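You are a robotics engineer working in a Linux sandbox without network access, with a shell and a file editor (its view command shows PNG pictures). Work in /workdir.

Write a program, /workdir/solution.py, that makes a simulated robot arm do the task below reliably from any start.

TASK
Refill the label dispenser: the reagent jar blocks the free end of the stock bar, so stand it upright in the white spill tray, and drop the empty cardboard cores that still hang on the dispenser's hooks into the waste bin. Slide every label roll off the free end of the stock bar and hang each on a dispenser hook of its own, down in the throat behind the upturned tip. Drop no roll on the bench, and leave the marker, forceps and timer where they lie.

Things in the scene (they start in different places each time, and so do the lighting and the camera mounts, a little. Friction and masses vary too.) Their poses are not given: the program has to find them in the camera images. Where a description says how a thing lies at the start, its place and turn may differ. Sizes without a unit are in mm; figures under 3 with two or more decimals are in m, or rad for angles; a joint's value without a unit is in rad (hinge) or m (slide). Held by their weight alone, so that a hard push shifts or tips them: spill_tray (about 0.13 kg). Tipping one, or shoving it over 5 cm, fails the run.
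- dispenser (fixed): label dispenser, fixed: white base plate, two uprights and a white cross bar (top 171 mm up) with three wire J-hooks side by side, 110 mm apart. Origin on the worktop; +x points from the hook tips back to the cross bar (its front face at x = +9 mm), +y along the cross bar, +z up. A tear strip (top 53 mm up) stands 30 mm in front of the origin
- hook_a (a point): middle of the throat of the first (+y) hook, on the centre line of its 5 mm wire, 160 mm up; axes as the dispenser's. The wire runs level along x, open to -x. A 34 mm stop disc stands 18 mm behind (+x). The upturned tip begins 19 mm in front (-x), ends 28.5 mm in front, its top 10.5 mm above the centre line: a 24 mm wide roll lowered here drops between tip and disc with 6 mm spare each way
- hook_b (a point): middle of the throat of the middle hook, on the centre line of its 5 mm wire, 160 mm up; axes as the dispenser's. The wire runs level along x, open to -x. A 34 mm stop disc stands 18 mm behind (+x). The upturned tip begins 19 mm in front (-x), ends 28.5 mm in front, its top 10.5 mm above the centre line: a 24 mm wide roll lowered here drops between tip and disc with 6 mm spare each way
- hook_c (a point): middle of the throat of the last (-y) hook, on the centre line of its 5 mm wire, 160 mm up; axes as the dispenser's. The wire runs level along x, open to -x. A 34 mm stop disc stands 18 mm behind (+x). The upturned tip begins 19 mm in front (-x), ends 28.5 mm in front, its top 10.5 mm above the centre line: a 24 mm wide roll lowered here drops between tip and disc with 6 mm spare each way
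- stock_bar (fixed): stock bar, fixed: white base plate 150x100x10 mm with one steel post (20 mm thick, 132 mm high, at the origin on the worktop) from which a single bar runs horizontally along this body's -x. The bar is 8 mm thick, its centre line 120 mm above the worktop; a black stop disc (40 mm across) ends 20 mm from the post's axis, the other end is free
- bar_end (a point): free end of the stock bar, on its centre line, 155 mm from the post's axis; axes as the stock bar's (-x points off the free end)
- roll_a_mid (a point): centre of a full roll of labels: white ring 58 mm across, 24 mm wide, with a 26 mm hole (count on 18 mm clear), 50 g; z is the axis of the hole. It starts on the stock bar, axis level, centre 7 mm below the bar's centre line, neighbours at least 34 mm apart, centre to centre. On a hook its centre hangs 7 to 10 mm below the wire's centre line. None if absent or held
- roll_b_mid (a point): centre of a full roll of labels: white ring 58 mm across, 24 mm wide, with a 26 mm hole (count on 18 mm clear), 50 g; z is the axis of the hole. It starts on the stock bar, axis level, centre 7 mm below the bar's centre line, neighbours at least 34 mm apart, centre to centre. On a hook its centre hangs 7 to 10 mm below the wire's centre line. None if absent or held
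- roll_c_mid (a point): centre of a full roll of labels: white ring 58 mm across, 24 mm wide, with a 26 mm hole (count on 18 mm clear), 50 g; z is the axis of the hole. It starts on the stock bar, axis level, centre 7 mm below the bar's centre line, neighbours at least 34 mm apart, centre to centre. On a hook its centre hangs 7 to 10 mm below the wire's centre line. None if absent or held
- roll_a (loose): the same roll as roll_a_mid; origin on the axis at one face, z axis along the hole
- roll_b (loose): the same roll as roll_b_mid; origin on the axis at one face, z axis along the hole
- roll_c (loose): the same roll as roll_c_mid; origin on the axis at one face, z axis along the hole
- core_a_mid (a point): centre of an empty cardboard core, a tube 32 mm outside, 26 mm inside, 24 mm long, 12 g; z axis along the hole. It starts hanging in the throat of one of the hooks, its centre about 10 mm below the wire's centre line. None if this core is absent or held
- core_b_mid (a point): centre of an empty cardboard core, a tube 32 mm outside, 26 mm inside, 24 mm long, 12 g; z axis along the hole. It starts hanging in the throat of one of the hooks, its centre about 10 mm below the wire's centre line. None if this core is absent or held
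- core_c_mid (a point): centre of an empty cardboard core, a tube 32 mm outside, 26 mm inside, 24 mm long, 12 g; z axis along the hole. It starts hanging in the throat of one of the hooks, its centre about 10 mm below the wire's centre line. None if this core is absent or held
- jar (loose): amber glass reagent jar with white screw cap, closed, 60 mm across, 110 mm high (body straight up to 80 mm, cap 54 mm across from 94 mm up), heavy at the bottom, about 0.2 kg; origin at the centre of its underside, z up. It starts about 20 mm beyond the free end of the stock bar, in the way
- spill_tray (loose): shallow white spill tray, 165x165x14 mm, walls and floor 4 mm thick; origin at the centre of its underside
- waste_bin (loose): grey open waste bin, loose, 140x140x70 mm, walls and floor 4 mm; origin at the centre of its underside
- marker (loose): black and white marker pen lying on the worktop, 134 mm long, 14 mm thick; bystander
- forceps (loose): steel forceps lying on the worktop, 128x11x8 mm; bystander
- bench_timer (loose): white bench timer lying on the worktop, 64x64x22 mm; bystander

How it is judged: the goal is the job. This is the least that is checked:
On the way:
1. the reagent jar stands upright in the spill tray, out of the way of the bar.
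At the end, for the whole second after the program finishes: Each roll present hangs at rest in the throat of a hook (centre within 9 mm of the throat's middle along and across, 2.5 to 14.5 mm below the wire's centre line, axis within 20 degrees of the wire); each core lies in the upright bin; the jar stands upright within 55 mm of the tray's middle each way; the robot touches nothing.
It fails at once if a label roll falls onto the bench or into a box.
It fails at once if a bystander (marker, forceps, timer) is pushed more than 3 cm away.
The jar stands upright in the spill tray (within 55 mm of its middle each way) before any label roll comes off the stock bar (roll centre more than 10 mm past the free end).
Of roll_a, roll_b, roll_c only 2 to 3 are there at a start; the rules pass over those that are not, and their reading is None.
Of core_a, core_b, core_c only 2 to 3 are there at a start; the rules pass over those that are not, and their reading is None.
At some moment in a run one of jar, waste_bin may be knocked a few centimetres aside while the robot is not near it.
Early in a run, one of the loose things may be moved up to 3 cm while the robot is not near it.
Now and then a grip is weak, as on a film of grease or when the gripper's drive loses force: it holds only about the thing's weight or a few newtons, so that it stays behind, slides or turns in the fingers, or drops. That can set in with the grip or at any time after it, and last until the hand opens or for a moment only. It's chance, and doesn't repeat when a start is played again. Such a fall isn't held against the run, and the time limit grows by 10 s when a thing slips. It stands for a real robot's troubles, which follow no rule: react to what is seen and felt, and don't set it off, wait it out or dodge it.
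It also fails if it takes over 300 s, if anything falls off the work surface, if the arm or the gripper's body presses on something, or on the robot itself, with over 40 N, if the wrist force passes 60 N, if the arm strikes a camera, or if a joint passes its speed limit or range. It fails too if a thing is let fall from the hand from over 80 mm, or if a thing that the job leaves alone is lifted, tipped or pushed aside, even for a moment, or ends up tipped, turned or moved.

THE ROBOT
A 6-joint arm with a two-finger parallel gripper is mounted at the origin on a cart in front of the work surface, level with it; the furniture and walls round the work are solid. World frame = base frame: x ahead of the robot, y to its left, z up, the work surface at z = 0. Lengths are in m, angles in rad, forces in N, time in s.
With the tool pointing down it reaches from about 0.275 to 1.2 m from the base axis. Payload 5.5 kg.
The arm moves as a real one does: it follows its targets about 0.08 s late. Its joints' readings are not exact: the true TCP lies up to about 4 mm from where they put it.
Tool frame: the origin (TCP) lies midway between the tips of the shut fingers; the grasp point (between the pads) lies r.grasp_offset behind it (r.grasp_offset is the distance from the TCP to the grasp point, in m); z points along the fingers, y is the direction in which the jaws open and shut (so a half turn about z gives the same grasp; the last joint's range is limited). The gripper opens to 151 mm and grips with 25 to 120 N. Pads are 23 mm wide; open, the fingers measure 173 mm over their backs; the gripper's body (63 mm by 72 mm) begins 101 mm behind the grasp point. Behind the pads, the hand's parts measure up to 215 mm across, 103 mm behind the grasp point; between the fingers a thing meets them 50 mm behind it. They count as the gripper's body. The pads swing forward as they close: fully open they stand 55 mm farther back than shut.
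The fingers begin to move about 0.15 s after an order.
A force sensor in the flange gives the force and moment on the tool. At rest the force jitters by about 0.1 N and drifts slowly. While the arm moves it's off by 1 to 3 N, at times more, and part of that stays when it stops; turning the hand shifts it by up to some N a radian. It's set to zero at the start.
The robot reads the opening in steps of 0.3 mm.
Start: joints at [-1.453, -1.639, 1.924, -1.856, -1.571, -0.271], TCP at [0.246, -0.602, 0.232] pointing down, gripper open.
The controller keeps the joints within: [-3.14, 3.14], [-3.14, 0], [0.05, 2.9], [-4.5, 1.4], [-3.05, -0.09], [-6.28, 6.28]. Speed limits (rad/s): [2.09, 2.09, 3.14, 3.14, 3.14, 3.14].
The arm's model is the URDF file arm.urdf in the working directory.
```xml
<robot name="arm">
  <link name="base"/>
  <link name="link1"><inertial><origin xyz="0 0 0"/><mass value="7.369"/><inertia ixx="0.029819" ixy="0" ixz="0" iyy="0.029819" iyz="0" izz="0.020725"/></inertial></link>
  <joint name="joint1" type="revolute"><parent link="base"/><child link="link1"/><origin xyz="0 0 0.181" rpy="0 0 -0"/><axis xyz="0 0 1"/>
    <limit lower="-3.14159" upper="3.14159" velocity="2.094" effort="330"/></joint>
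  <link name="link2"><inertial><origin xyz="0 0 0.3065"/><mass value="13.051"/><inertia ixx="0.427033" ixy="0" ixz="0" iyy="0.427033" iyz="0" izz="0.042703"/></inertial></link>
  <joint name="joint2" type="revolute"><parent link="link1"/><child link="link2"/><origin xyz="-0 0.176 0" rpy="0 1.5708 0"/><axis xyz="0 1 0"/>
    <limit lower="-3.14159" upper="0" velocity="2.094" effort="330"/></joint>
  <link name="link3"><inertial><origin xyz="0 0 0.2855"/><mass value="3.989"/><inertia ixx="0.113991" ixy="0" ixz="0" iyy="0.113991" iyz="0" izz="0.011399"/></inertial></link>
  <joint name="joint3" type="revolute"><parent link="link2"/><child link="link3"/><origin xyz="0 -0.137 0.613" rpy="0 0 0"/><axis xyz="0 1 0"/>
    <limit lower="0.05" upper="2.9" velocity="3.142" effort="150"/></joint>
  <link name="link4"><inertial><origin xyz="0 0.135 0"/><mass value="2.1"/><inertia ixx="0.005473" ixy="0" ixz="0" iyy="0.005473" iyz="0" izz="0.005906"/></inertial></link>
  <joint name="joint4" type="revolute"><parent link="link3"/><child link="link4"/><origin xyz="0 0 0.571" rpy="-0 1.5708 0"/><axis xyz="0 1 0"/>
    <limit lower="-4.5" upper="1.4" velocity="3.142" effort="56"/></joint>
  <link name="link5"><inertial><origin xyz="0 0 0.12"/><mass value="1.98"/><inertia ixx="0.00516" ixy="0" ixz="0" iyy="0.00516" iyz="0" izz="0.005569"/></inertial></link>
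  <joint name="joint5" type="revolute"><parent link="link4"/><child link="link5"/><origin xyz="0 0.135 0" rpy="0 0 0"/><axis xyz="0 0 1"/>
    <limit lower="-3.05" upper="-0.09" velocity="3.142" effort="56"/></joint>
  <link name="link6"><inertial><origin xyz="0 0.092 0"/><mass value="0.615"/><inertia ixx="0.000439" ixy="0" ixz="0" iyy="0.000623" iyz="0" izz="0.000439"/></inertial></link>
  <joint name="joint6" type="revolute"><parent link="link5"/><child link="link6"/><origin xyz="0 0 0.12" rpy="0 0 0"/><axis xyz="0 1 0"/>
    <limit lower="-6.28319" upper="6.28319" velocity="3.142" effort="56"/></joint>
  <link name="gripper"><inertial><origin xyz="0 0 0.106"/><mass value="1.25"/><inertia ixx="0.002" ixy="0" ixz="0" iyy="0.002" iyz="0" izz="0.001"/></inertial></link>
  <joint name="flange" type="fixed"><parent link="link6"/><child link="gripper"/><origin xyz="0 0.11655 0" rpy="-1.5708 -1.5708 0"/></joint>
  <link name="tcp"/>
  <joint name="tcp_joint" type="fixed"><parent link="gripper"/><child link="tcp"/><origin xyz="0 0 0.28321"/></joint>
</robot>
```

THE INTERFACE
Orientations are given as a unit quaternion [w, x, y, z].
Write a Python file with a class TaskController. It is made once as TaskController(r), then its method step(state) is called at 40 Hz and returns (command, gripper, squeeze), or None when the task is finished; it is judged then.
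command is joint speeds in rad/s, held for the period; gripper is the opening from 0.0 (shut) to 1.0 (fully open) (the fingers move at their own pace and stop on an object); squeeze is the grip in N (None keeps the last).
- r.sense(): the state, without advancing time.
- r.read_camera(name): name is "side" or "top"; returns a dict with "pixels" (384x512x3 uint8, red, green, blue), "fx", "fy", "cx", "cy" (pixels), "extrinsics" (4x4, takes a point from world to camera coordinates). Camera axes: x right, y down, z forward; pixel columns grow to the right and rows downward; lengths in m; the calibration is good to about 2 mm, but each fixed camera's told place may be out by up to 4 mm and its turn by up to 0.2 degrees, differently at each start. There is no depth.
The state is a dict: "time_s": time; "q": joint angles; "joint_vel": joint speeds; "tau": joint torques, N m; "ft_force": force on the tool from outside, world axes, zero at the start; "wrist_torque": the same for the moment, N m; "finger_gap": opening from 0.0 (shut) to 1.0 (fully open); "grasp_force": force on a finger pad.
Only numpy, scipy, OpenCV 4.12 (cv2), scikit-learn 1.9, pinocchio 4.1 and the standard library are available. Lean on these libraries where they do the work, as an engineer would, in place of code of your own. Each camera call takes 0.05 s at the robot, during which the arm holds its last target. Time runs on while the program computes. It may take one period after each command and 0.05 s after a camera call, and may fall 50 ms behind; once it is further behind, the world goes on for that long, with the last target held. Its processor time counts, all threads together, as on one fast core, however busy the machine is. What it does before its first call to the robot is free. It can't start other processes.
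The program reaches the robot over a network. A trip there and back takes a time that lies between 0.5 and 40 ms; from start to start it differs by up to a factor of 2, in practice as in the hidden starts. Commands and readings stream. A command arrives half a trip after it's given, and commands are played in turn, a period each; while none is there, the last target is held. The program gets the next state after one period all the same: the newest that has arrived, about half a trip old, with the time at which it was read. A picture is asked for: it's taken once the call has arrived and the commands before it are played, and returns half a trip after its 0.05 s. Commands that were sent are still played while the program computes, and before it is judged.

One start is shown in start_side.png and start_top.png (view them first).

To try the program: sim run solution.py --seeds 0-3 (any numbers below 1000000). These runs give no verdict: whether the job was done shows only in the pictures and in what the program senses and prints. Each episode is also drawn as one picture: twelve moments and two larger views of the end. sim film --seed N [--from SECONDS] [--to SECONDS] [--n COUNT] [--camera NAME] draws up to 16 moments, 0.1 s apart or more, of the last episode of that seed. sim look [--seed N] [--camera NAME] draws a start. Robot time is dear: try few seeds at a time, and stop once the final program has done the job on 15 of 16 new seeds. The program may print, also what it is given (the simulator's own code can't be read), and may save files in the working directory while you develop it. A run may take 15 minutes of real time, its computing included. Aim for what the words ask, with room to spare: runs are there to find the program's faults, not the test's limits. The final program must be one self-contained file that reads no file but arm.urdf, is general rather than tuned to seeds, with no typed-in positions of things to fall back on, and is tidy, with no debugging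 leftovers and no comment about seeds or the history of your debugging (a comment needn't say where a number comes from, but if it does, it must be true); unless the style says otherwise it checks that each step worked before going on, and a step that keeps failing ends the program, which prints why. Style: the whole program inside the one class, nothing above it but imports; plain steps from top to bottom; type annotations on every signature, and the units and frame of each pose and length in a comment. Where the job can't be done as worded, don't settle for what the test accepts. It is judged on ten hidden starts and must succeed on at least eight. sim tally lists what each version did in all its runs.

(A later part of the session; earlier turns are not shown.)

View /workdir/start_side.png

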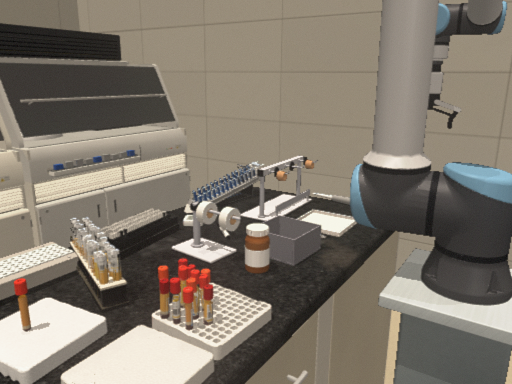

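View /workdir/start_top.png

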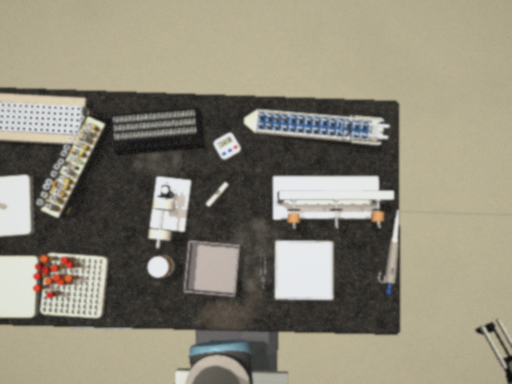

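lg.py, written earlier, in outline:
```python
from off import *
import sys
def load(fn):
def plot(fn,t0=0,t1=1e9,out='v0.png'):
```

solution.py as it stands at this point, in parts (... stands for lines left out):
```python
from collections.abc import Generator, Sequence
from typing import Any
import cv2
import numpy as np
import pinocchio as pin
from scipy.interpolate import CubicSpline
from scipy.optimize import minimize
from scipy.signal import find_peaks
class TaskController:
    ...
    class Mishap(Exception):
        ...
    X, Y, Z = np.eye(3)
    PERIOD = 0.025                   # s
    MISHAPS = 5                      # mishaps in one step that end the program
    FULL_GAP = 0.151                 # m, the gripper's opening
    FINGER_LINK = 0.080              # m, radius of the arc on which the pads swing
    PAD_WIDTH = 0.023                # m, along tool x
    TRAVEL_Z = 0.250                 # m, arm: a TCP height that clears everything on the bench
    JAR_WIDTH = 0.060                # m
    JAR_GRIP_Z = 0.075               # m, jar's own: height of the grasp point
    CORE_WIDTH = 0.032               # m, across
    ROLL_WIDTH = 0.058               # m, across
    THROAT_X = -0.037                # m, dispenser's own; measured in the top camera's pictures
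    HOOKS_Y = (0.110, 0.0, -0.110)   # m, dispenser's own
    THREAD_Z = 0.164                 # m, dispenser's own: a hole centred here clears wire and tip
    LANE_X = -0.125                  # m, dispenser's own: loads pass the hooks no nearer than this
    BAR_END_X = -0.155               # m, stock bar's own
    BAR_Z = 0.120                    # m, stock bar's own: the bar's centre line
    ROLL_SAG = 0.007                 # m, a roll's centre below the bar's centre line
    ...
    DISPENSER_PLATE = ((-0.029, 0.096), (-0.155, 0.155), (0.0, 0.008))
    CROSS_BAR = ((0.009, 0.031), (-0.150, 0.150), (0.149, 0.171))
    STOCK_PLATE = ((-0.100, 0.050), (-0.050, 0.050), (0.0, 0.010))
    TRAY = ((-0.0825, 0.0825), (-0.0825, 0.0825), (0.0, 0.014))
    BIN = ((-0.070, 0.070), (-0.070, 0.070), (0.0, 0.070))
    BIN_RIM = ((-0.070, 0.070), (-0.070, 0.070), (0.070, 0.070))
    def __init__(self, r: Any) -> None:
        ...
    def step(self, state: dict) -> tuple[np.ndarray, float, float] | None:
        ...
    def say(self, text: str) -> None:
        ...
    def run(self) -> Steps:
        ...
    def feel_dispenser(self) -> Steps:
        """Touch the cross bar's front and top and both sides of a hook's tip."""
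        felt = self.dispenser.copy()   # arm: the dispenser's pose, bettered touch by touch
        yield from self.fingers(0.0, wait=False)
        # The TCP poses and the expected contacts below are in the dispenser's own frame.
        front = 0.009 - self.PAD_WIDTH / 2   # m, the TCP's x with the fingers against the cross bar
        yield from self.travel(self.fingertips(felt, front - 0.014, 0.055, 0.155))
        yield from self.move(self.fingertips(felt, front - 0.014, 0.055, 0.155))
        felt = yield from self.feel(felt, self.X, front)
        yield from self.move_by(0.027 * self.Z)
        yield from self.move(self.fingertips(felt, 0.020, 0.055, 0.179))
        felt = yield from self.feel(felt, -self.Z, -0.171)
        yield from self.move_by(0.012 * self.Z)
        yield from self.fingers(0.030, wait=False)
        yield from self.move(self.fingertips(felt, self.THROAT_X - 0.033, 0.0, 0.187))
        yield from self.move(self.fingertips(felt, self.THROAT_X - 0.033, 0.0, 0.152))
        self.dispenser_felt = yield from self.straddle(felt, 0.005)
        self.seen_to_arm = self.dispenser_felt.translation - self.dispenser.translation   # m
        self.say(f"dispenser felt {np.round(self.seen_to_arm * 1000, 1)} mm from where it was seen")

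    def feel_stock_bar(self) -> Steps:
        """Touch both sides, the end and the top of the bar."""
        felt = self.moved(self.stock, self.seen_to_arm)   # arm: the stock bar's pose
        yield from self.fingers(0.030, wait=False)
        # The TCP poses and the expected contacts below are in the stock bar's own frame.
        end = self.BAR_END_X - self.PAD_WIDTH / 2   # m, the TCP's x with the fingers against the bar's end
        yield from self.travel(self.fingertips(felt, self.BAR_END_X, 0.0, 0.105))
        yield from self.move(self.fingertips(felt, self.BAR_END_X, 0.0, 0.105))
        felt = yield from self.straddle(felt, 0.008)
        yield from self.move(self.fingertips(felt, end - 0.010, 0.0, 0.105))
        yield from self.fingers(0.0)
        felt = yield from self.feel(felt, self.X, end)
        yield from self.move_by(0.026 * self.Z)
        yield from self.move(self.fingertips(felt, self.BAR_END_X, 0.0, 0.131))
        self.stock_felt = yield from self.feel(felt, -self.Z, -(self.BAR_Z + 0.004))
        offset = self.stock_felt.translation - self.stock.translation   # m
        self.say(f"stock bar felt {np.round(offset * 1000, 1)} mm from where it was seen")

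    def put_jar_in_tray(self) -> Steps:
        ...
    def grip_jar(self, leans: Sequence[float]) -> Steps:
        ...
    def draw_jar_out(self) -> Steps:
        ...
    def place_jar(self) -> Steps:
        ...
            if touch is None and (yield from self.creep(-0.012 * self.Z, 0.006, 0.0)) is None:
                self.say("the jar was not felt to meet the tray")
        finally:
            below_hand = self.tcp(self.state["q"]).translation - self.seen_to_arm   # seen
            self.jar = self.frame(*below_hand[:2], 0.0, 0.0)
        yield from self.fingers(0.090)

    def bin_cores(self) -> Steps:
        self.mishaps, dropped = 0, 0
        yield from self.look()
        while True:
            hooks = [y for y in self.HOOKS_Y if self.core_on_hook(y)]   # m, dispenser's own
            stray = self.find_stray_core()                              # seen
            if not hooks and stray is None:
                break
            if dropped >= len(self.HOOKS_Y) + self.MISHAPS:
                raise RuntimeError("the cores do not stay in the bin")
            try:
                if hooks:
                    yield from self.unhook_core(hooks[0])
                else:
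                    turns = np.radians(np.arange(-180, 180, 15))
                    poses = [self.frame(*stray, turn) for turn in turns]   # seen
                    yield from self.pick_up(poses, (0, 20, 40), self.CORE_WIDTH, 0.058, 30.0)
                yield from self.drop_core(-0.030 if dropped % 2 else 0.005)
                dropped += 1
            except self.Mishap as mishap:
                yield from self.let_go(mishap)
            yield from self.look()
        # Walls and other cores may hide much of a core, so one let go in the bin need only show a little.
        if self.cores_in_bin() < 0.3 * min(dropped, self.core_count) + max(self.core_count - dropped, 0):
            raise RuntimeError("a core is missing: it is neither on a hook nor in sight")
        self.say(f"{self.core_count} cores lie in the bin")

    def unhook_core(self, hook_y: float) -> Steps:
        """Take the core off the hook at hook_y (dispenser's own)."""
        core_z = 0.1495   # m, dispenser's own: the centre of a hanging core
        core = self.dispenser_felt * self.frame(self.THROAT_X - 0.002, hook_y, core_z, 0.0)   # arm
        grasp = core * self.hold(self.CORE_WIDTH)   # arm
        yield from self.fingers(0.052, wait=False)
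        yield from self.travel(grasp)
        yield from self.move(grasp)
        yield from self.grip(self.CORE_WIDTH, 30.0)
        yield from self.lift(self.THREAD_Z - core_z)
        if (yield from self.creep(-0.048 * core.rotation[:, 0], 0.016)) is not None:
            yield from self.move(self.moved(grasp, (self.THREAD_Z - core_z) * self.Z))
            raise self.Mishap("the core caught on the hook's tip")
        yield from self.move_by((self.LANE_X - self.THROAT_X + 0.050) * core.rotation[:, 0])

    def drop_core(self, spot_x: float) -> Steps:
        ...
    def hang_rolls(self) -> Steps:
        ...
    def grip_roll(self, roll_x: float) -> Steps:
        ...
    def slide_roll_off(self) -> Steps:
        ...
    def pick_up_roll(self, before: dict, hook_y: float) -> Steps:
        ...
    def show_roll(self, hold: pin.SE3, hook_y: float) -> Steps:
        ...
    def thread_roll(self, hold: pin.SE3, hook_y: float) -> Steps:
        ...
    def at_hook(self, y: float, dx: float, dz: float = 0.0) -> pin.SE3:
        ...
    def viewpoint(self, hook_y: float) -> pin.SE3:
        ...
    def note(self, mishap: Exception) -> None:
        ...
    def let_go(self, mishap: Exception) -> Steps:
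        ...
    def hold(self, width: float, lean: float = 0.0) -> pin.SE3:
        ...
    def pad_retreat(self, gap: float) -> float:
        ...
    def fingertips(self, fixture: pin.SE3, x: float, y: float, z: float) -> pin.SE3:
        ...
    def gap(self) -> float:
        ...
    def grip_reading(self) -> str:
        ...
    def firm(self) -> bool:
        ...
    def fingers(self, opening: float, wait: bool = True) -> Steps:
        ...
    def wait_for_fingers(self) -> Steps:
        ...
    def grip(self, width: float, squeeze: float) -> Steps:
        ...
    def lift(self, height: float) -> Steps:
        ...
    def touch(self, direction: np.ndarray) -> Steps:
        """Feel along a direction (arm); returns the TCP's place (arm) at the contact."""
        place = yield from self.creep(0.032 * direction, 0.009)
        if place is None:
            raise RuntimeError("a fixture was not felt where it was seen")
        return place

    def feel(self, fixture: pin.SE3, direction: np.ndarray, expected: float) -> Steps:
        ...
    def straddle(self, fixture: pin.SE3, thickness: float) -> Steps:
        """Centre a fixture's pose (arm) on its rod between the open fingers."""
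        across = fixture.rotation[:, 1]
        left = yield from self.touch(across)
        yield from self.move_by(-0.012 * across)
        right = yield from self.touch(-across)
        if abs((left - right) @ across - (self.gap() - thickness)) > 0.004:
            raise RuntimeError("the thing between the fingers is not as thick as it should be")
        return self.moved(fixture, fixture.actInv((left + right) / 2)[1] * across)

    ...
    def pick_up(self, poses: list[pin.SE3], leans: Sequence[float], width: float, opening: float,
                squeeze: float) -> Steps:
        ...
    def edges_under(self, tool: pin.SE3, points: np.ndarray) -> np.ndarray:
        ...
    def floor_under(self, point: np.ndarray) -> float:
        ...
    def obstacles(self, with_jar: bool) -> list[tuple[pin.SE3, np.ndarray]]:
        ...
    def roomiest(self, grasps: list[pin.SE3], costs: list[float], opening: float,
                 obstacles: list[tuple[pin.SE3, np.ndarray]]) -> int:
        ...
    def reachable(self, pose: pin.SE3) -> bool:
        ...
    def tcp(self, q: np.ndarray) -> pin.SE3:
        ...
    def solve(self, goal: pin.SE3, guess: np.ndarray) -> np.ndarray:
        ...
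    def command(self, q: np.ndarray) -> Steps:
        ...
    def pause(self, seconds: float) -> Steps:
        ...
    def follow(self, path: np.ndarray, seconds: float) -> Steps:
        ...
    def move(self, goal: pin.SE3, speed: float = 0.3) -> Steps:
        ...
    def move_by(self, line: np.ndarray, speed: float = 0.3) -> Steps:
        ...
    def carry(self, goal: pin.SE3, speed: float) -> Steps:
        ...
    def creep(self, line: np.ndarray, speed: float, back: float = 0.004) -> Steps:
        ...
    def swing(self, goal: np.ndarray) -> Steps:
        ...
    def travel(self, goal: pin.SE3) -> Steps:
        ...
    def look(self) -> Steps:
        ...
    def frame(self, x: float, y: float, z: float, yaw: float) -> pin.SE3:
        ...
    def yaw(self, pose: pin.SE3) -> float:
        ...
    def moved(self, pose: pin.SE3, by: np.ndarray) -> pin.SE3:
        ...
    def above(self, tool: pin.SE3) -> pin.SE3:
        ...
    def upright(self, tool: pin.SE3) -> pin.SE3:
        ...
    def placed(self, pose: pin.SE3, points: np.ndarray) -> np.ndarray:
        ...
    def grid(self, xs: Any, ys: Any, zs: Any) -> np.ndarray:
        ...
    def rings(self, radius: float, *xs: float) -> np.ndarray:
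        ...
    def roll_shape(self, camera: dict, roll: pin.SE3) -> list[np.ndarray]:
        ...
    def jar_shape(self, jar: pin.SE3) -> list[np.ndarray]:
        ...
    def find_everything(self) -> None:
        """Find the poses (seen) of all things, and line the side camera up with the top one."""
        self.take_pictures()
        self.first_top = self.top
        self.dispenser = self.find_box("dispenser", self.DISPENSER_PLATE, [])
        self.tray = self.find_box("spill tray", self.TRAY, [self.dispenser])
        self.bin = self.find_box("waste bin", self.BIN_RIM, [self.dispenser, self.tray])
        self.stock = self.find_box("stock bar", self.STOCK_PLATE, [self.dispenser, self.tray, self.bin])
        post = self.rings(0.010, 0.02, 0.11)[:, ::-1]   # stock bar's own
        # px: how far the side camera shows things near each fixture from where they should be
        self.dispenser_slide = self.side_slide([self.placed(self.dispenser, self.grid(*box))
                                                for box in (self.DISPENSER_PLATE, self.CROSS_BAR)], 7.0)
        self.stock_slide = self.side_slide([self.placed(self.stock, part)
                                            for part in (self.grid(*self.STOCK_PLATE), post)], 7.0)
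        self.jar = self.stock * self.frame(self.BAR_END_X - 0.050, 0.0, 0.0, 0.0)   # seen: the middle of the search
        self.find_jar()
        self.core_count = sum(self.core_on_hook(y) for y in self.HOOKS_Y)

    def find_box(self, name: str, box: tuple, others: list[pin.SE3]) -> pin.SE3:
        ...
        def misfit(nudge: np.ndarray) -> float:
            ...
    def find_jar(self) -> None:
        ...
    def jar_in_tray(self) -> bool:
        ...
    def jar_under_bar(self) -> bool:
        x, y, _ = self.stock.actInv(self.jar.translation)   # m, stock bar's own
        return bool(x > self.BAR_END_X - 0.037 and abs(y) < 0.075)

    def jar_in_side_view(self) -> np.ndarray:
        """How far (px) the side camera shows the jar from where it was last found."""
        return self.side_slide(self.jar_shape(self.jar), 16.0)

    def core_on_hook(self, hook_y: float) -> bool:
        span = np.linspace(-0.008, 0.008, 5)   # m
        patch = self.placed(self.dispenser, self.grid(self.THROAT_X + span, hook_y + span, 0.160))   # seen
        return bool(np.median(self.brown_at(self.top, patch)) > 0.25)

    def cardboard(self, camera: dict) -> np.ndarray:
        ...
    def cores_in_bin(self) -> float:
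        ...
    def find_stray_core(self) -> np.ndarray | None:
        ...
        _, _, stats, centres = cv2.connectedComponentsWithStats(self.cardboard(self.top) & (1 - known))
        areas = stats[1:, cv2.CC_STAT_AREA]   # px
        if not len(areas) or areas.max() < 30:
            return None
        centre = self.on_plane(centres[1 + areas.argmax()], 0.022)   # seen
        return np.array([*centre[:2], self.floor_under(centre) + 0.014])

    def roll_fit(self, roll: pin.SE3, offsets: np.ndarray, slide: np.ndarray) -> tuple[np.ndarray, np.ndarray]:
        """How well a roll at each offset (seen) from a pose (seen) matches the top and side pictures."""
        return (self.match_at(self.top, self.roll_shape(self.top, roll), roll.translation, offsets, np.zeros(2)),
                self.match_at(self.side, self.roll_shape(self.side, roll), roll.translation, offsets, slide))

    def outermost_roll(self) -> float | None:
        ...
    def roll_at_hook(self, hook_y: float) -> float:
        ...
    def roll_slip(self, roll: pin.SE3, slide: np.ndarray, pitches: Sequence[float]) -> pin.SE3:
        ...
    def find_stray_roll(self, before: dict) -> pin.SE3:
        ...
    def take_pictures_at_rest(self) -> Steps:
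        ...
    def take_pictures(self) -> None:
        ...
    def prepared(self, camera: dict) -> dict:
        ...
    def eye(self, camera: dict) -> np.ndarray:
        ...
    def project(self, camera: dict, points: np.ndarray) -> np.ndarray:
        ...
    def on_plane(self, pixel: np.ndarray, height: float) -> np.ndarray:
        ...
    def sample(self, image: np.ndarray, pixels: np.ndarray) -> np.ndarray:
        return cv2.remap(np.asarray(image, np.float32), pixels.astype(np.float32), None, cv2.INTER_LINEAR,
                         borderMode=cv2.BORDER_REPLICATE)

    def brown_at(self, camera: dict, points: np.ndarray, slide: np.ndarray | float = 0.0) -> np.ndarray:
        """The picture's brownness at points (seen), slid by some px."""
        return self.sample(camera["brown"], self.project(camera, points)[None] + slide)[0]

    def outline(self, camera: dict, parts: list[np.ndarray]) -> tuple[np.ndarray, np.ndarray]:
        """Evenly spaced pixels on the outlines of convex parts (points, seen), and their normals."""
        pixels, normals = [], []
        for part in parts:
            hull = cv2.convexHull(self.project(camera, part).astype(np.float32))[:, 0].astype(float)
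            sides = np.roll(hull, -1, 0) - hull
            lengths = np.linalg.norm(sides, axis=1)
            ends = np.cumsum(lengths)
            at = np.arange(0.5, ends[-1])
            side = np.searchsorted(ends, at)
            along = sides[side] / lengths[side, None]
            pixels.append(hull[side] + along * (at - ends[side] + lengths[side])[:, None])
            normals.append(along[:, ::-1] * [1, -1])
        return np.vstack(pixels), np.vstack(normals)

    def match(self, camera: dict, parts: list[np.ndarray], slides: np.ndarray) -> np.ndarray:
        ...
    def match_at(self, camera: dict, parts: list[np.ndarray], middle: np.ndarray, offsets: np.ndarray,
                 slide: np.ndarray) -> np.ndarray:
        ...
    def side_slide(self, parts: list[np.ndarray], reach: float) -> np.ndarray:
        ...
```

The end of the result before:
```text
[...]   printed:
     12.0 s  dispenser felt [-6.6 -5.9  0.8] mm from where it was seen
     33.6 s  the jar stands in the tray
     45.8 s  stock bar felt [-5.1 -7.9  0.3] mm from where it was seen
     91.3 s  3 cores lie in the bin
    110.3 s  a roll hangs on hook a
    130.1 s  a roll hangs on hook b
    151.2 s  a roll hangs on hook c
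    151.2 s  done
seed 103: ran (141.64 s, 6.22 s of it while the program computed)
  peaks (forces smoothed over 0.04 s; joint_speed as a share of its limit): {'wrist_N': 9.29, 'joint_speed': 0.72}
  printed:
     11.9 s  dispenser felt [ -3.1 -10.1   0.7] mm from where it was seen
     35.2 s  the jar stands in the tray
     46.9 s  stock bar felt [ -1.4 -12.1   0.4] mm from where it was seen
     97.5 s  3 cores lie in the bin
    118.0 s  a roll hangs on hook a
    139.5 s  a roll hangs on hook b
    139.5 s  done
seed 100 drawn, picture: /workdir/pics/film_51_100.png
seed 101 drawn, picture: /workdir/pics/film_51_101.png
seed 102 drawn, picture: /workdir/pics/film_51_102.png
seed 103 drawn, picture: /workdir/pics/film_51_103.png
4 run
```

```bash
cd /workdir; python - <<'E'
s=open('solution.py').read()
def rep(a,b,n=1):
    global s
    assert s.count(a)==n,(s.count(a),a); s=s.replace(a,b)
rep("front - 0.014","front - 0.020",2)
rep('''        yield from self.fingers(0.030, wait=False)
        yield from self.move(self.fingertips(felt, self.THROAT_X''','''        yield from self.fingers(0.046, wait=False)
        yield from self.move(self.fingertips(felt, self.THROAT_X''')
rep("self.creep(0.032 * direction, 0.009)","self.creep(0.042 * direction, 0.009)")
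rep('''        across = fixture.rotation[:, 1]
        left = yield from self.touch(across)
        yield from self.move_by(-0.012 * across)
        right = yield from self.touch(-across)
        if abs((left - right) @ across - (self.gap() - thickness)) > 0.004:''','''        across = fixture.rotation[:, 1]          # arm
        left = yield from self.touch(across)     # arm
        play = self.gap() - thickness            # m
        yield from self.move_by((0.010 - play) * across)
        right = yield from self.touch(-across)   # arm
        if abs((left - right) @ across - play) > 0.004:''')
open('solution.py','w').write(s)
E
cat > ends.py <<'E'
import cv2,sys,glob,numpy as np,os
ims=[]
for sd in sys.argv[1:]:
    f=max(glob.glob(f'pics/film_*_{sd}.png'),key=os.path.getmtime);im=cv2.imread(f)
    a=np.hstack([im[830:1060,150:500],im[830:1060,750:1060]]);a=cv2.resize(a,None,fx=1.45,fy=1.45,interpolation=cv2.INTER_CUBIC);cv2.putText(a,sd,(4,20),0,.7,(0,255,0),2);ims.append(a)
if len(ims)%2: ims.append(ims[0]*0)
cv2.imwrite('v0.png',np.vstack([np.hstack(ims[i:i+2]) for i in range(0,len(ims),2)]))
E
sim run solution.py --seeds 200-203; python ends.py 100 101 102 103 200 201 202 203
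```

View /workdir/v0.png

```text
seed 200: ran (140.29 s, 6.14 s of it while the program computed)
  peaks (forces smoothed over 0.04 s; joint_speed as a share of its limit): {'wrist_N': 12.53, 'joint_speed': 0.72}
  printed:
     14.8 s  dispenser felt [-0.7  2.6  0.8] mm from where it was seen
     35.9 s  the jar stands in the tray
     47.8 s  stock bar felt [ 1.8 -0.1  0.2] mm from where it was seen
     79.3 s  2 cores lie in the bin
     98.0 s  a roll hangs on hook a
    117.8 s  a roll hangs on hook b
    127.7 s  the roll sits [-4.  0.  1.] mm and 0 degrees off in the fingers
    138.2 s  a roll hangs on hook c
    138.2 s  done
seed 201: ran (126.66 s, 6.08 s of it while the program computed)
  peaks (forces smoothed over 0.04 s; joint_speed as a share of its limit): {'wrist_N': 9.58, 'joint_speed': 0.72}
  printed:
     13.8 s  dispenser felt [-3.8 -4.2  1. ] mm from where it was seen
     34.7 s  the jar stands in the tray
     46.5 s  stock bar felt [-1.7 -5.7  0.3] mm from where it was seen
     55.0 s  the grip gave way: 7 N at a gap of 31 mm
     85.5 s  2 cores lie in the bin
    104.5 s  a roll hangs on hook a
    124.5 s  a roll hangs on hook b
    124.5 s  done
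seed 202: ran (122.1 s, 5.55 s of it while the program computed)
  peaks (forces smoothed over 0.04 s; joint_speed as a share of its limit): {'wrist_N': 12.8, 'joint_speed': 0.72}
  printed:
     14.0 s  dispenser felt [-6.5 -1.1  0.8] mm from where it was seen
     36.9 s  the jar stands in the tray
     48.9 s  stock bar felt [-4.1 -2.3  0.2] mm from where it was seen
     81.0 s  2 cores lie in the bin
    100.1 s  a roll hangs on hook a
    119.9 s  a roll hangs on hook b
    119.9 s  done
seed 203: ran (171.52 s, 7.4 s of it while the program computed)
  peaks (forces smoothed over 0.04 s; joint_speed as a share of its limit): {'wrist_N': 13.31, 'joint_speed': 0.72}
  printed:
     13.9 s  dispenser felt [-1.3 -6.7  0.9] mm from where it was seen
     27.6 s  the grip gave way: 14 N at a gap of 53 mm
     50.8 s  the jar stands in the tray
     63.0 s  stock bar felt [ 1.1 -8.3  0.2] mm from where it was seen
    109.3 s  3 cores lie in the bin
    128.6 s  a roll hangs on hook a
    148.8 s  a roll hangs on hook b
    169.4 s  a roll hangs on hook c
    169.4 s  done
seed 200 drawn, picture: /workdir/pics/film_55_200.png
seed 201 drawn, picture: /workdir/pics/film_55_201.png
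seed 202 drawn, picture: /workdir/pics/film_55_202.png
seed 203 drawn, picture: /workdir/pics/film_55_203.png
4 run
```

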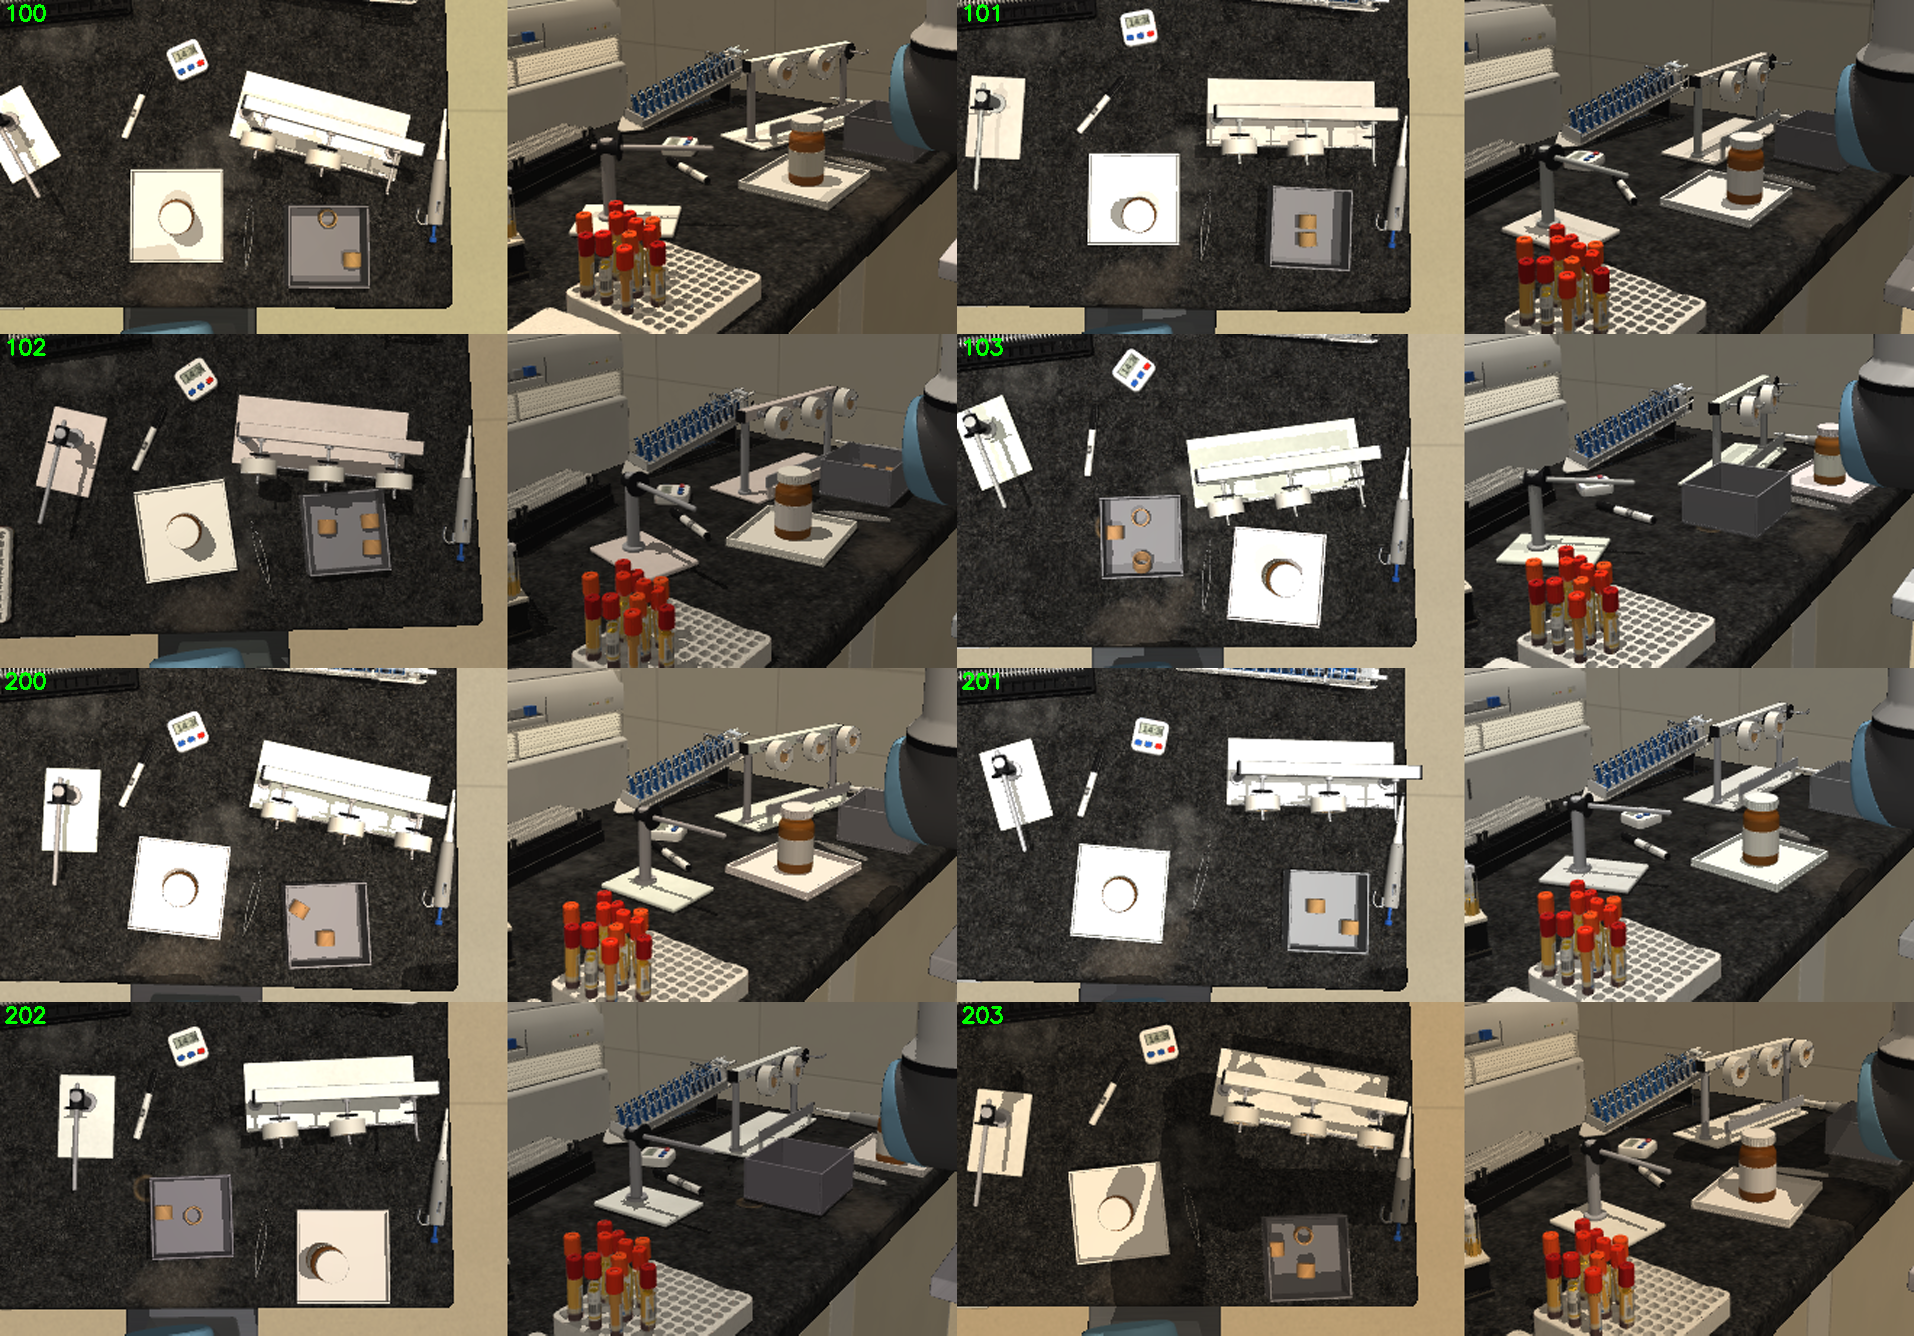

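```bash
cd /workdir; mv logs/* old/; (cat solution.py wrap.txt; printf 'def _h(s):\n    yield from s.pause(0.1)\nTaskController.hang_rolls=_h\n') > dev.py; sim run dev.py --seeds 202; python - <<'E'
from lg import *
for f in sorted(glob.glob('logs/*'))+sorted(glob.glob('old/*'))[:9]:
  tr,pics,said,keep=load(f)
  c=T(R({n:[cam] for t,n,cam,q,w in pics[:2]}));c.find_everything();o=[]
  for a,b in zip(pics[2::2],pics[3::2]):
    if abs(a[3][0]+1.45)>.05: continue
    c.top=c.prepared(a[2]);c.bin=c.find_box('b',c.BIN_RIM,[c.dispenser,c.stock,c.tray])
    span=np.arange(-.066,.066,.002);B=c.brown_at(c.top,c.placed(c.bin,c.grid(span,span,.02)));e=B-np.median(B)
    o.append('%.2f/%.2f'%(c.cores_in_bin(),e[e>.06].sum()*4e-6/(.032*.024*.35)))
  print(o)
sheet(glob.glob('logs/*')[0],60,99,k=3,cols=2)
E
```

View /workdir/v1.png

```text
seed 202: ran (82.98 s, 3.87 s of it while the program computed)
  peaks (forces smoothed over 0.04 s; joint_speed as a share of its limit): {'wrist_N': 12.8, 'joint_speed': 0.72}
  printed:
    logs/1799228659668175153.pkl
     13.8 s  dispenser felt [-6.5 -1.2  0.8] mm from where it was seen
     36.7 s  the jar stands in the tray
     48.8 s  stock bar felt [-4.2 -2.4  0.2] mm from where it was seen
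     80.9 s  2 cores lie in the bin
     81.7 s  done
seed 202 drawn, picture: /workdir/pics/film_56_202.png
1 run
['0.00/0.00', '0.00/0.00', '0.00/0.00', '0.96/1.14', '2.00/2.38']
['0.00/0.00', '0.00/0.00', '1.00/1.27', '1.92/2.39', '1.94/2.40', '1.94/2.39']
['0.00/0.00', '0.00/0.00', '0.73/0.84', '1.52/1.77', '2.37/2.75', '2.38/2.75', '2.36/2.75']
['0.00/0.00', '0.00/0.00', '1.06/1.20', '2.14/2.39', '3.25/3.59', '3.24/3.60', '3.22/3.59']
['0.00/0.00', '0.00/0.00', '0.94/1.00', '2.00/2.01', '1.94/2.07', '1.96/2.06']
['0.00/0.00', '0.00/0.00', '1.06/1.21', '1.98/2.36', '1.99/2.36', '1.96/2.36']
['0.00/0.00', '0.00/0.00', '1.39/1.36', '1.38/1.35', '2.07/1.95', '2.07/1.95']
['0.00/0.00', '0.00/0.00', '0.95/1.22', '1.76/2.33', '2.57/3.46', '2.59/3.44', '2.58/3.45']
['0.00/0.00', '0.00/0.00', '1.01/1.21', '1.30/1.79', '2.21/2.65', '2.22/2.66', '2.21/2.66']
['0.00/0.00', '0.00/0.00', '0.94/0.94', '1.85/1.94', '1.88/1.93', '1.84/1.93']
```

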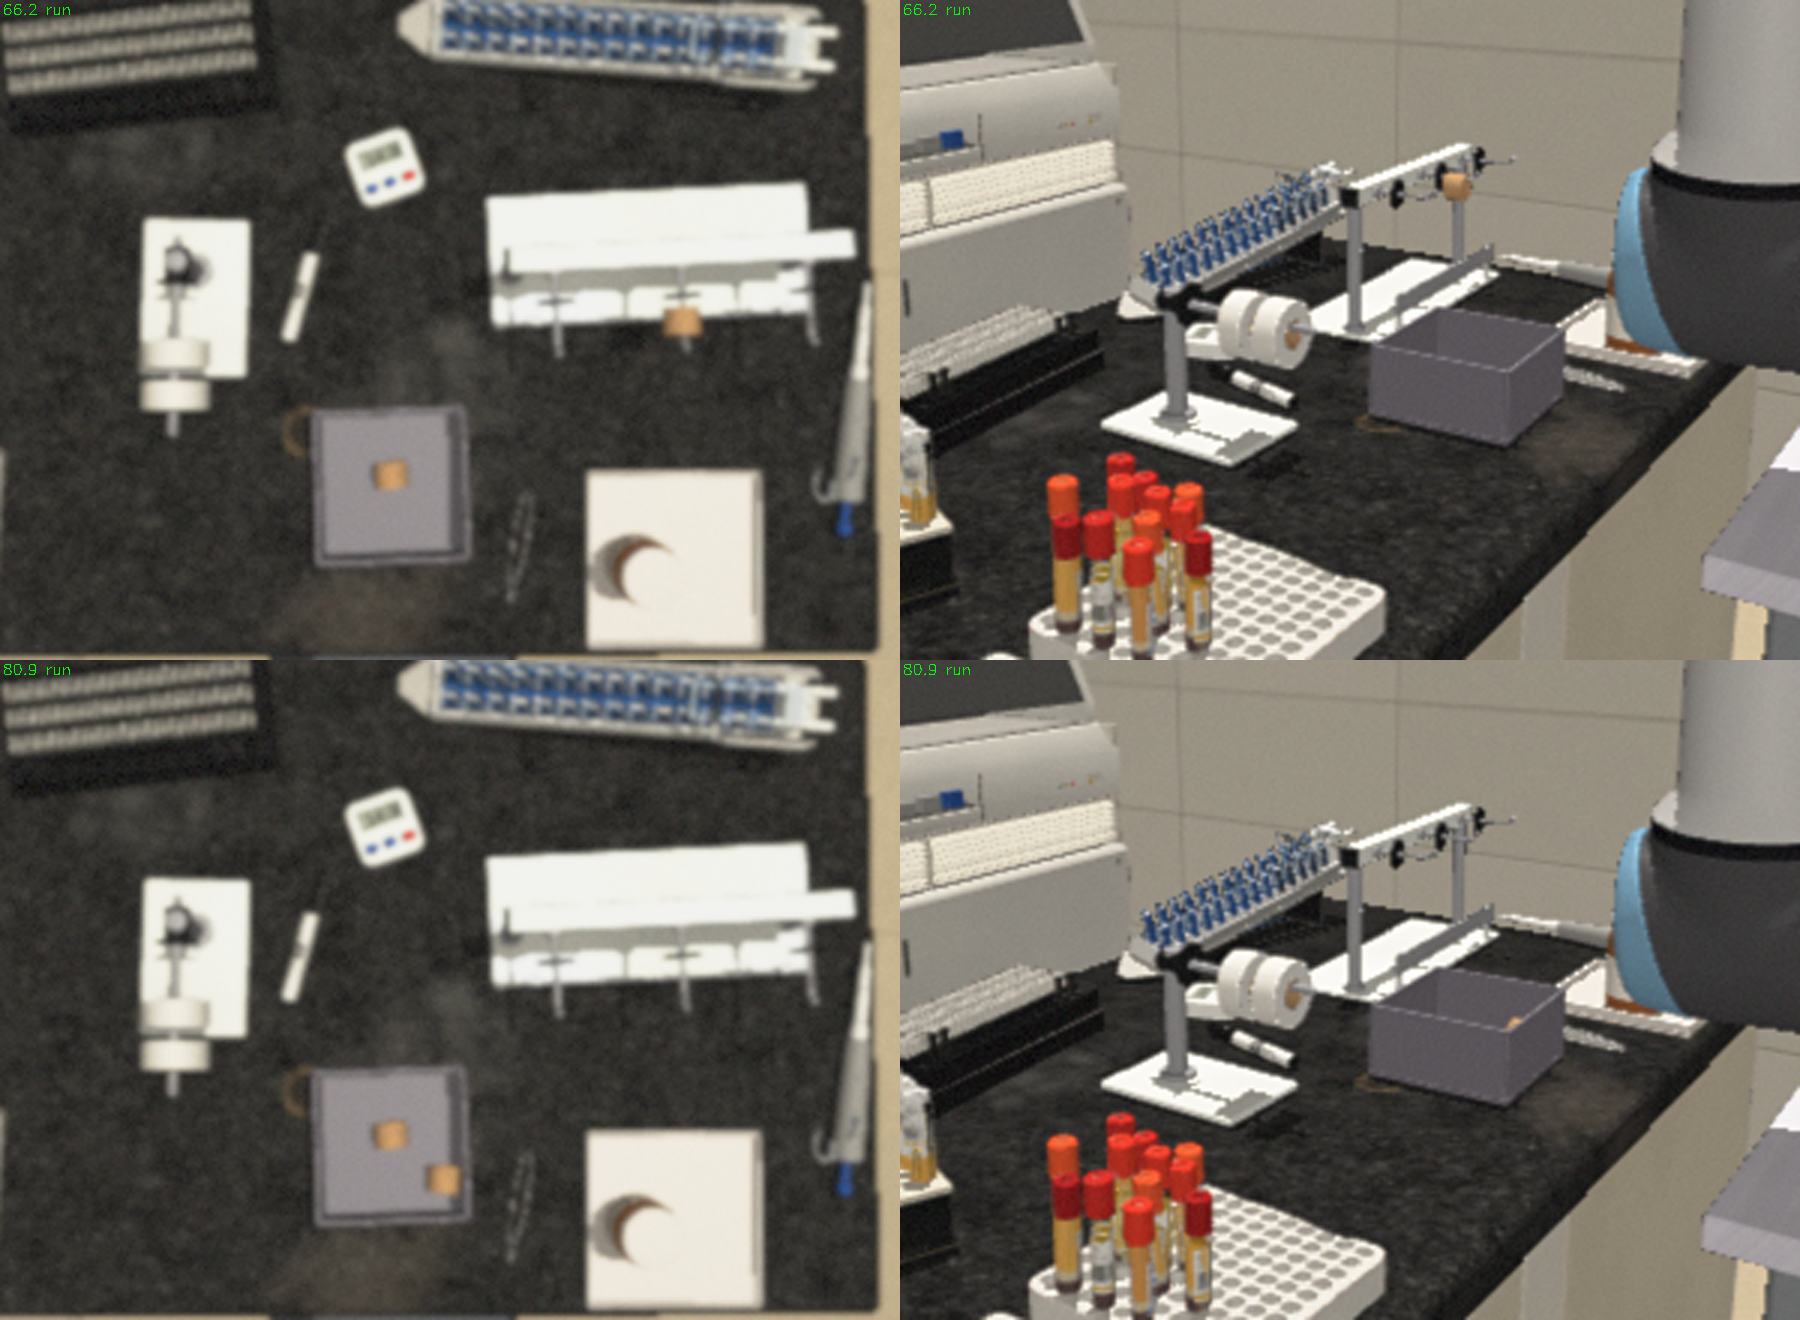

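```bash
cd /workdir; python - <<'E'
s=open('solution.py').read()
def rep(a,b,n=1):
    global s
    assert s.count(a)==n,(s.count(a),a); s=s.replace(a,b)
i=s.index("    def bin_cores"); j=s.index("    def unhook_core")
s=s[:i]+'''    def bin_cores(self) -> Steps:
        self.mishaps = 0
        yield from self.look()
        binned, count = 0, len(self.hooks_with_cores())
        while binned < count:
            hooks = self.hooks_with_cores()   # m, dispenser's own
            before = self.cardboard_in_bin()
            try:
                if hooks:
                    yield from self.unhook_core(hooks[0])
                else:
                    yield from self.pick_up_core()
                yield from self.drop_core(-0.030 if binned % 2 else 0.005)
                released = True
            except self.Mishap as mishap:
                yield from self.let_go(mishap)
                released = False
            yield from self.look()
            if released or self.cardboard_in_bin() > before + 0.3:   # a core may slip into the bin
                binned += 1
        # A core that stands on end, or lies behind a wall, shows only a part of its cardboard.
        if self.hooks_with_cores() or self.cardboard_in_bin() < 0.25 * count:
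            raise RuntimeError("the cores are not all in the bin")
        self.say(f"{count} cores lie in the bin")

    def pick_up_core(self) -> Steps:
        centre = self.find_stray_core()   # seen
        self.say("a core has fallen; picking it up")
        poses = [self.frame(*centre, turn) for turn in np.radians(np.arange(-180, 180, 15))]   # seen
        yield from self.pick_up(poses, (0, 20, 40), self.CORE_WIDTH, 0.058, 30.0)

'''+s[j:]
i=s.index("    def core_on_hook"); j=s.index("    def roll_fit")
s=s[:i]+'''    def hooks_with_cores(self) -> list[float]:
        """The y (dispenser's own) of each hook whose throat looks brown."""
        span = np.linspace(-0.008, 0.008, 5)   # m
        patches = [self.placed(self.dispenser, self.grid(self.THROAT_X + span, y + span, 0.160))
                   for y in self.HOOKS_Y]      # seen
        return [y for y, patch in zip(self.HOOKS_Y, patches) if np.median(self.brown_at(self.top, patch)) > 0.25]

    def cardboard_in_bin(self) -> float:
        """The brown seen in the bin, as a multiple of what one lying core shows."""
        span = np.arange(-0.066, 0.066, 0.002)   # m, bin's own
        brown = self.brown_at(self.top, self.placed(self.bin, self.grid(span, span, 0.02)))
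        excess = brown - np.median(brown)
        return float(excess[excess > 0.06].sum() * 0.002 ** 2 / (0.35 * self.CORE_WIDTH * 0.024))

    def find_stray_core(self) -> np.ndarray:
        """The centre (seen) of a fallen core: the brightest new brown patch outside the bin and the jar."""
        known = cv2.dilate((self.first_top["brown"] > 0.25).astype(np.uint8), np.ones((3, 3)))
        for part in (self.placed(self.bin, self.grid(*self.BIN)), np.vstack(self.jar_shape(self.jar))):   # seen
            cv2.fillConvexPoly(known, cv2.convexHull(np.rint(self.project(self.top, part)).astype(np.int32)), 1)
        red = self.top["pixels"][..., 0] - 80.0
        new = (self.top["brown"] > 0.25) & (red > 0) & (known == 0)
        _, labels, _, centres = cv2.connectedComponentsWithStats(new.astype(np.uint8))
        weights = np.bincount(labels.ravel(), (red * new).ravel())
        if weights.max() < 1000:
            raise RuntimeError("a core is missing: it is neither on a hook nor in sight")
        centre = self.on_plane(centres[weights.argmax()], 0.022)   # seen
        return np.array([*centre[:2], self.floor_under(centre) + 0.014])

'''+s[j:]
rep("        self.core_count = sum(self.core_on_hook(y) for y in self.HOOKS_Y)\n","")
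open('solution.py','w').write(s)
E
awk 'length>120' solution.py; python - <<'E'
from lg import *
import ast
t=ast.parse(open('solution.py').read())
print([type(n).__name__ for n in t.body])
print('unannotated',[f.name for f in ast.walk(t) if isinstance(f,ast.FunctionDef) and (f.returns is None or any(a.annotation is None and a.arg!='self' for a in f.args.args))])
src=open('solution.py').read()
print('unused',[f.name for f in ast.walk(t) if isinstance(f,ast.FunctionDef) and src.count(f.name)<2])
for f in sorted(glob.glob('old/*'))+glob.glob('logs/*'):
  tr,pics,said,keep=load(f)
  c=T(R({n:[cam] for t,n,cam,q,w in pics[:2]}));c.find_everything();o=[]
  for a,b in zip(pics[2::2],pics[3::2]):
    if abs(a[3][0]+1.45)>.05: continue
    c.top,c.side=c.prepared(a[2]),c.prepared(b[2]);c.tray=c.find_box('t',c.TRAY,[c.dispenser,c.stock]);c.bin=c.find_box('b',c.BIN_RIM,[c.dispenser,c.stock,c.tray])
    if a[0]>33 and not c.jar_in_tray(): c.jar=c.tray.copy()
    c.find_jar()
    try: st=str(c.find_stray_core())
    except RuntimeError: st=''
    o.append('%d:%.1f%s'%(len(c.hooks_with_cores()),c.cardboard_in_bin(),st))
  print(f[-10:-4],*o)
E
```

```text
['ImportFrom', 'ImportFrom', 'Import', 'Import', 'Import', 'ImportFrom', 'ImportFrom', 'ImportFrom', 'ClassDef']
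unannotated []
unused ['__init__']
128844 2:0.0[ 0.274 -0.71   0.014] 2:0.0[ 0.244 -0.724  0.014] 1:1.3[ 0.273 -0.715  0.014] 0:2.4 0:2.4[ 0.273 -0.717  0.014] 0:2.4[ 0.276 -0.71   0.014]
314642 3:0.0 3:0.0 2:0.8 1:1.8 0:2.8 0:2.7 0:2.7
480712 3:0.0[ 0.267 -0.712  0.014] 3:0.0[ 0.261 -0.714  0.014] 2:1.2[ 0.27  -0.711  0.014] 1:2.4[ 0.27  -0.711  0.014] 0:3.6[ 0.27  -0.711  0.014] 0:3.6[ 0.274 -0.71   0.014] 0:3.6[ 0.274 -0.71   0.014]
960619 2:0.0[ 0.278 -0.713  0.014] 2:0.0[ 0.271 -0.716  0.014] 1:1.0[ 0.281 -0.712  0.014] 0:2.0[ 0.281 -0.712  0.014] 0:2.1[ 0.286 -0.71   0.014] 0:2.1[ 0.286 -0.71   0.014]
016759 2:0.0 2:0.0 1:1.2 0:2.4 0:2.4 0:2.4
666584 3:0.0 3:0.0 2:1.4 2:1.4 1:1.9 1:1.9
306422 3:0.0 3:0.0 2:1.2 1:2.3 0:3.5 0:3.4 0:3.5
526402 3:0.0 3:0.0 2:1.2 1:1.8 0:2.7 0:2.7 0:2.7
822008 2:0.0 2:0.0 1:0.9 0:1.9 0:1.9 0:1.9
Traceback (most recent call last):
  File "<stdin>", line 15, in <module>
  File "/workdir/solution.py", line 805, in find_jar
    raise RuntimeError("no upright jar is in sight")
RuntimeError: no upright jar is in sight
```

```bash
cd /workdir; python - <<'E'
s=open('solution.py').read()
i=s.index("    def find_stray_core"); j=s.index("        _, labels, _, centres")
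s=s[:i]+'''    def find_stray_core(self) -> np.ndarray:
        """The centre (seen) of a fallen core: the brightest new brown patch about the work area."""
        bin_corners = self.placed(self.bin, self.grid(*self.BIN))   # seen
        others = [self.placed(pose, self.grid(*box)) for pose, box in (
            (self.dispenser, self.DISPENSER_PLATE), (self.stock, self.STOCK_PLATE), (self.tray, self.TRAY))]   # seen
        area = cv2.dilate(self.covered(np.vstack([bin_corners, *others])), np.ones((61, 61)))
        known = cv2.dilate((self.first_top["brown"] > 0.19).astype(np.uint8), np.ones((3, 3)))
        known |= self.covered(bin_corners) | self.covered(np.vstack(self.jar_shape(self.jar)))
        red = self.top["pixels"][..., 0] - 80.0   # above the level of the dark bench
        new = (self.top["brown"] > 0.25) & (red > 0) & (area > known)
'''+s[j:]
s=s.replace('''    def outline(self''','''    def covered(self, points: np.ndarray) -> np.ndarray:
        """The mask of the top picture's pixels within the hull of points (seen)."""
        hull = cv2.convexHull(np.rint(self.project(self.top, points)).astype(np.int32))
        return cv2.fillConvexPoly(np.zeros(self.top["brown"].shape, np.uint8), hull, 1)

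    def outline(self''')
open('solution.py','w').write(s)
E
awk 'length>120' solution.py; python - <<'E'
from lg import *
for f in sorted(glob.glob('old/*'))+glob.glob('logs/*'):
  tr,pics,said,keep=load(f)
  c=T(R({n:[cam] for t,n,cam,q,w in pics[:2]}));c.find_everything();o=[]
  tj=min([t for t,m in said if 'stands in the tray' in m]+[99]) if not any('span' in m for t,m in said) else 33
  for a,b in zip(pics[2::2],pics[3::2]):
    if abs(a[3][0]+1.45)>.05: continue
    c.top,c.side=c.prepared(a[2]),c.prepared(b[2]);c.tray=c.find_box('t',c.TRAY,[c.dispenser,c.stock]);c.bin=c.find_box('b',c.BIN_RIM,[c.dispenser,c.stock,c.tray])
    if a[0]>=tj-.01 and not c.jar_in_tray(): c.jar=c.tray.copy()
    c.find_jar()
    try: st=str(c.find_stray_core())
    except RuntimeError: st=''
    o.append('%d:%.1f%s'%(len(c.hooks_with_cores()),c.cardboard_in_bin(),st))
  print(f[-10:-4],*o)
E
```

```text
128844 2:0.0 2:0.0 1:1.3 0:2.4 0:2.4 0:2.4
314642 3:0.0 3:0.0 2:0.8 1:1.8 0:2.8 0:2.7 0:2.7
480712 3:0.0 3:0.0 2:1.2 1:2.4 0:3.6 0:3.6 0:3.6
960619 2:0.0 2:0.0 1:1.0 0:2.0 0:2.1 0:2.1
016759 2:0.0 2:0.0 1:1.2 0:2.4 0:2.4 0:2.4
666584 3:0.0 3:0.0 2:1.4 2:1.4 1:1.9 1:1.9
306422 3:0.0 3:0.0 2:1.2 1:2.3 0:3.5 0:3.4 0:3.5
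526402 3:0.0 3:0.0 2:1.2 1:1.8 0:2.7 0:2.7 0:2.7
822008 2:0.0 2:0.0 1:0.9 0:1.9 0:1.9 0:1.9
531239 2:0.0 2:0.0 2:0.0 1:0.9 0:1.9 0:1.9 0:1.9 0:1.9
205858 2:0.0 2:0.0
757219 3:0.0 3:0.0 3:0.0 2:1.0 1:2.0 0:2.9 0:2.9 0:2.9
568128 2:0.0 2:0.1 2:0.1 1:1.4 0:2.6 0:2.6 0:2.6
460836 2:0.0 2:0.0 2:0.0 1:0.0[ 0.483 -0.104  0.014] 0:1.2[ 0.483 -0.104  0.014] 0:1.2[ 0.483 -0.105  0.014] 0:2.4 0:2.4 0:2.4 0:2.4
518331 2:0.0 2:0.0 2:0.0 2:0.0 2:0.0 1:0.5 0:1.5
222536 2:0.0 2:0.1 2:0.1 1:1.3 0:2.0 0:2.0 0:2.0
211787 2:0.0 2:0.1 2:0.1 1:1.5 0:2.9 0:2.9 0:2.9 0:2.9
590957 2:0.0 2:0.0 2:0.0 1:0.9 0:1.9
175153 2:0.0 2:0.0 2:0.0 1:1.1 0:2.4
```

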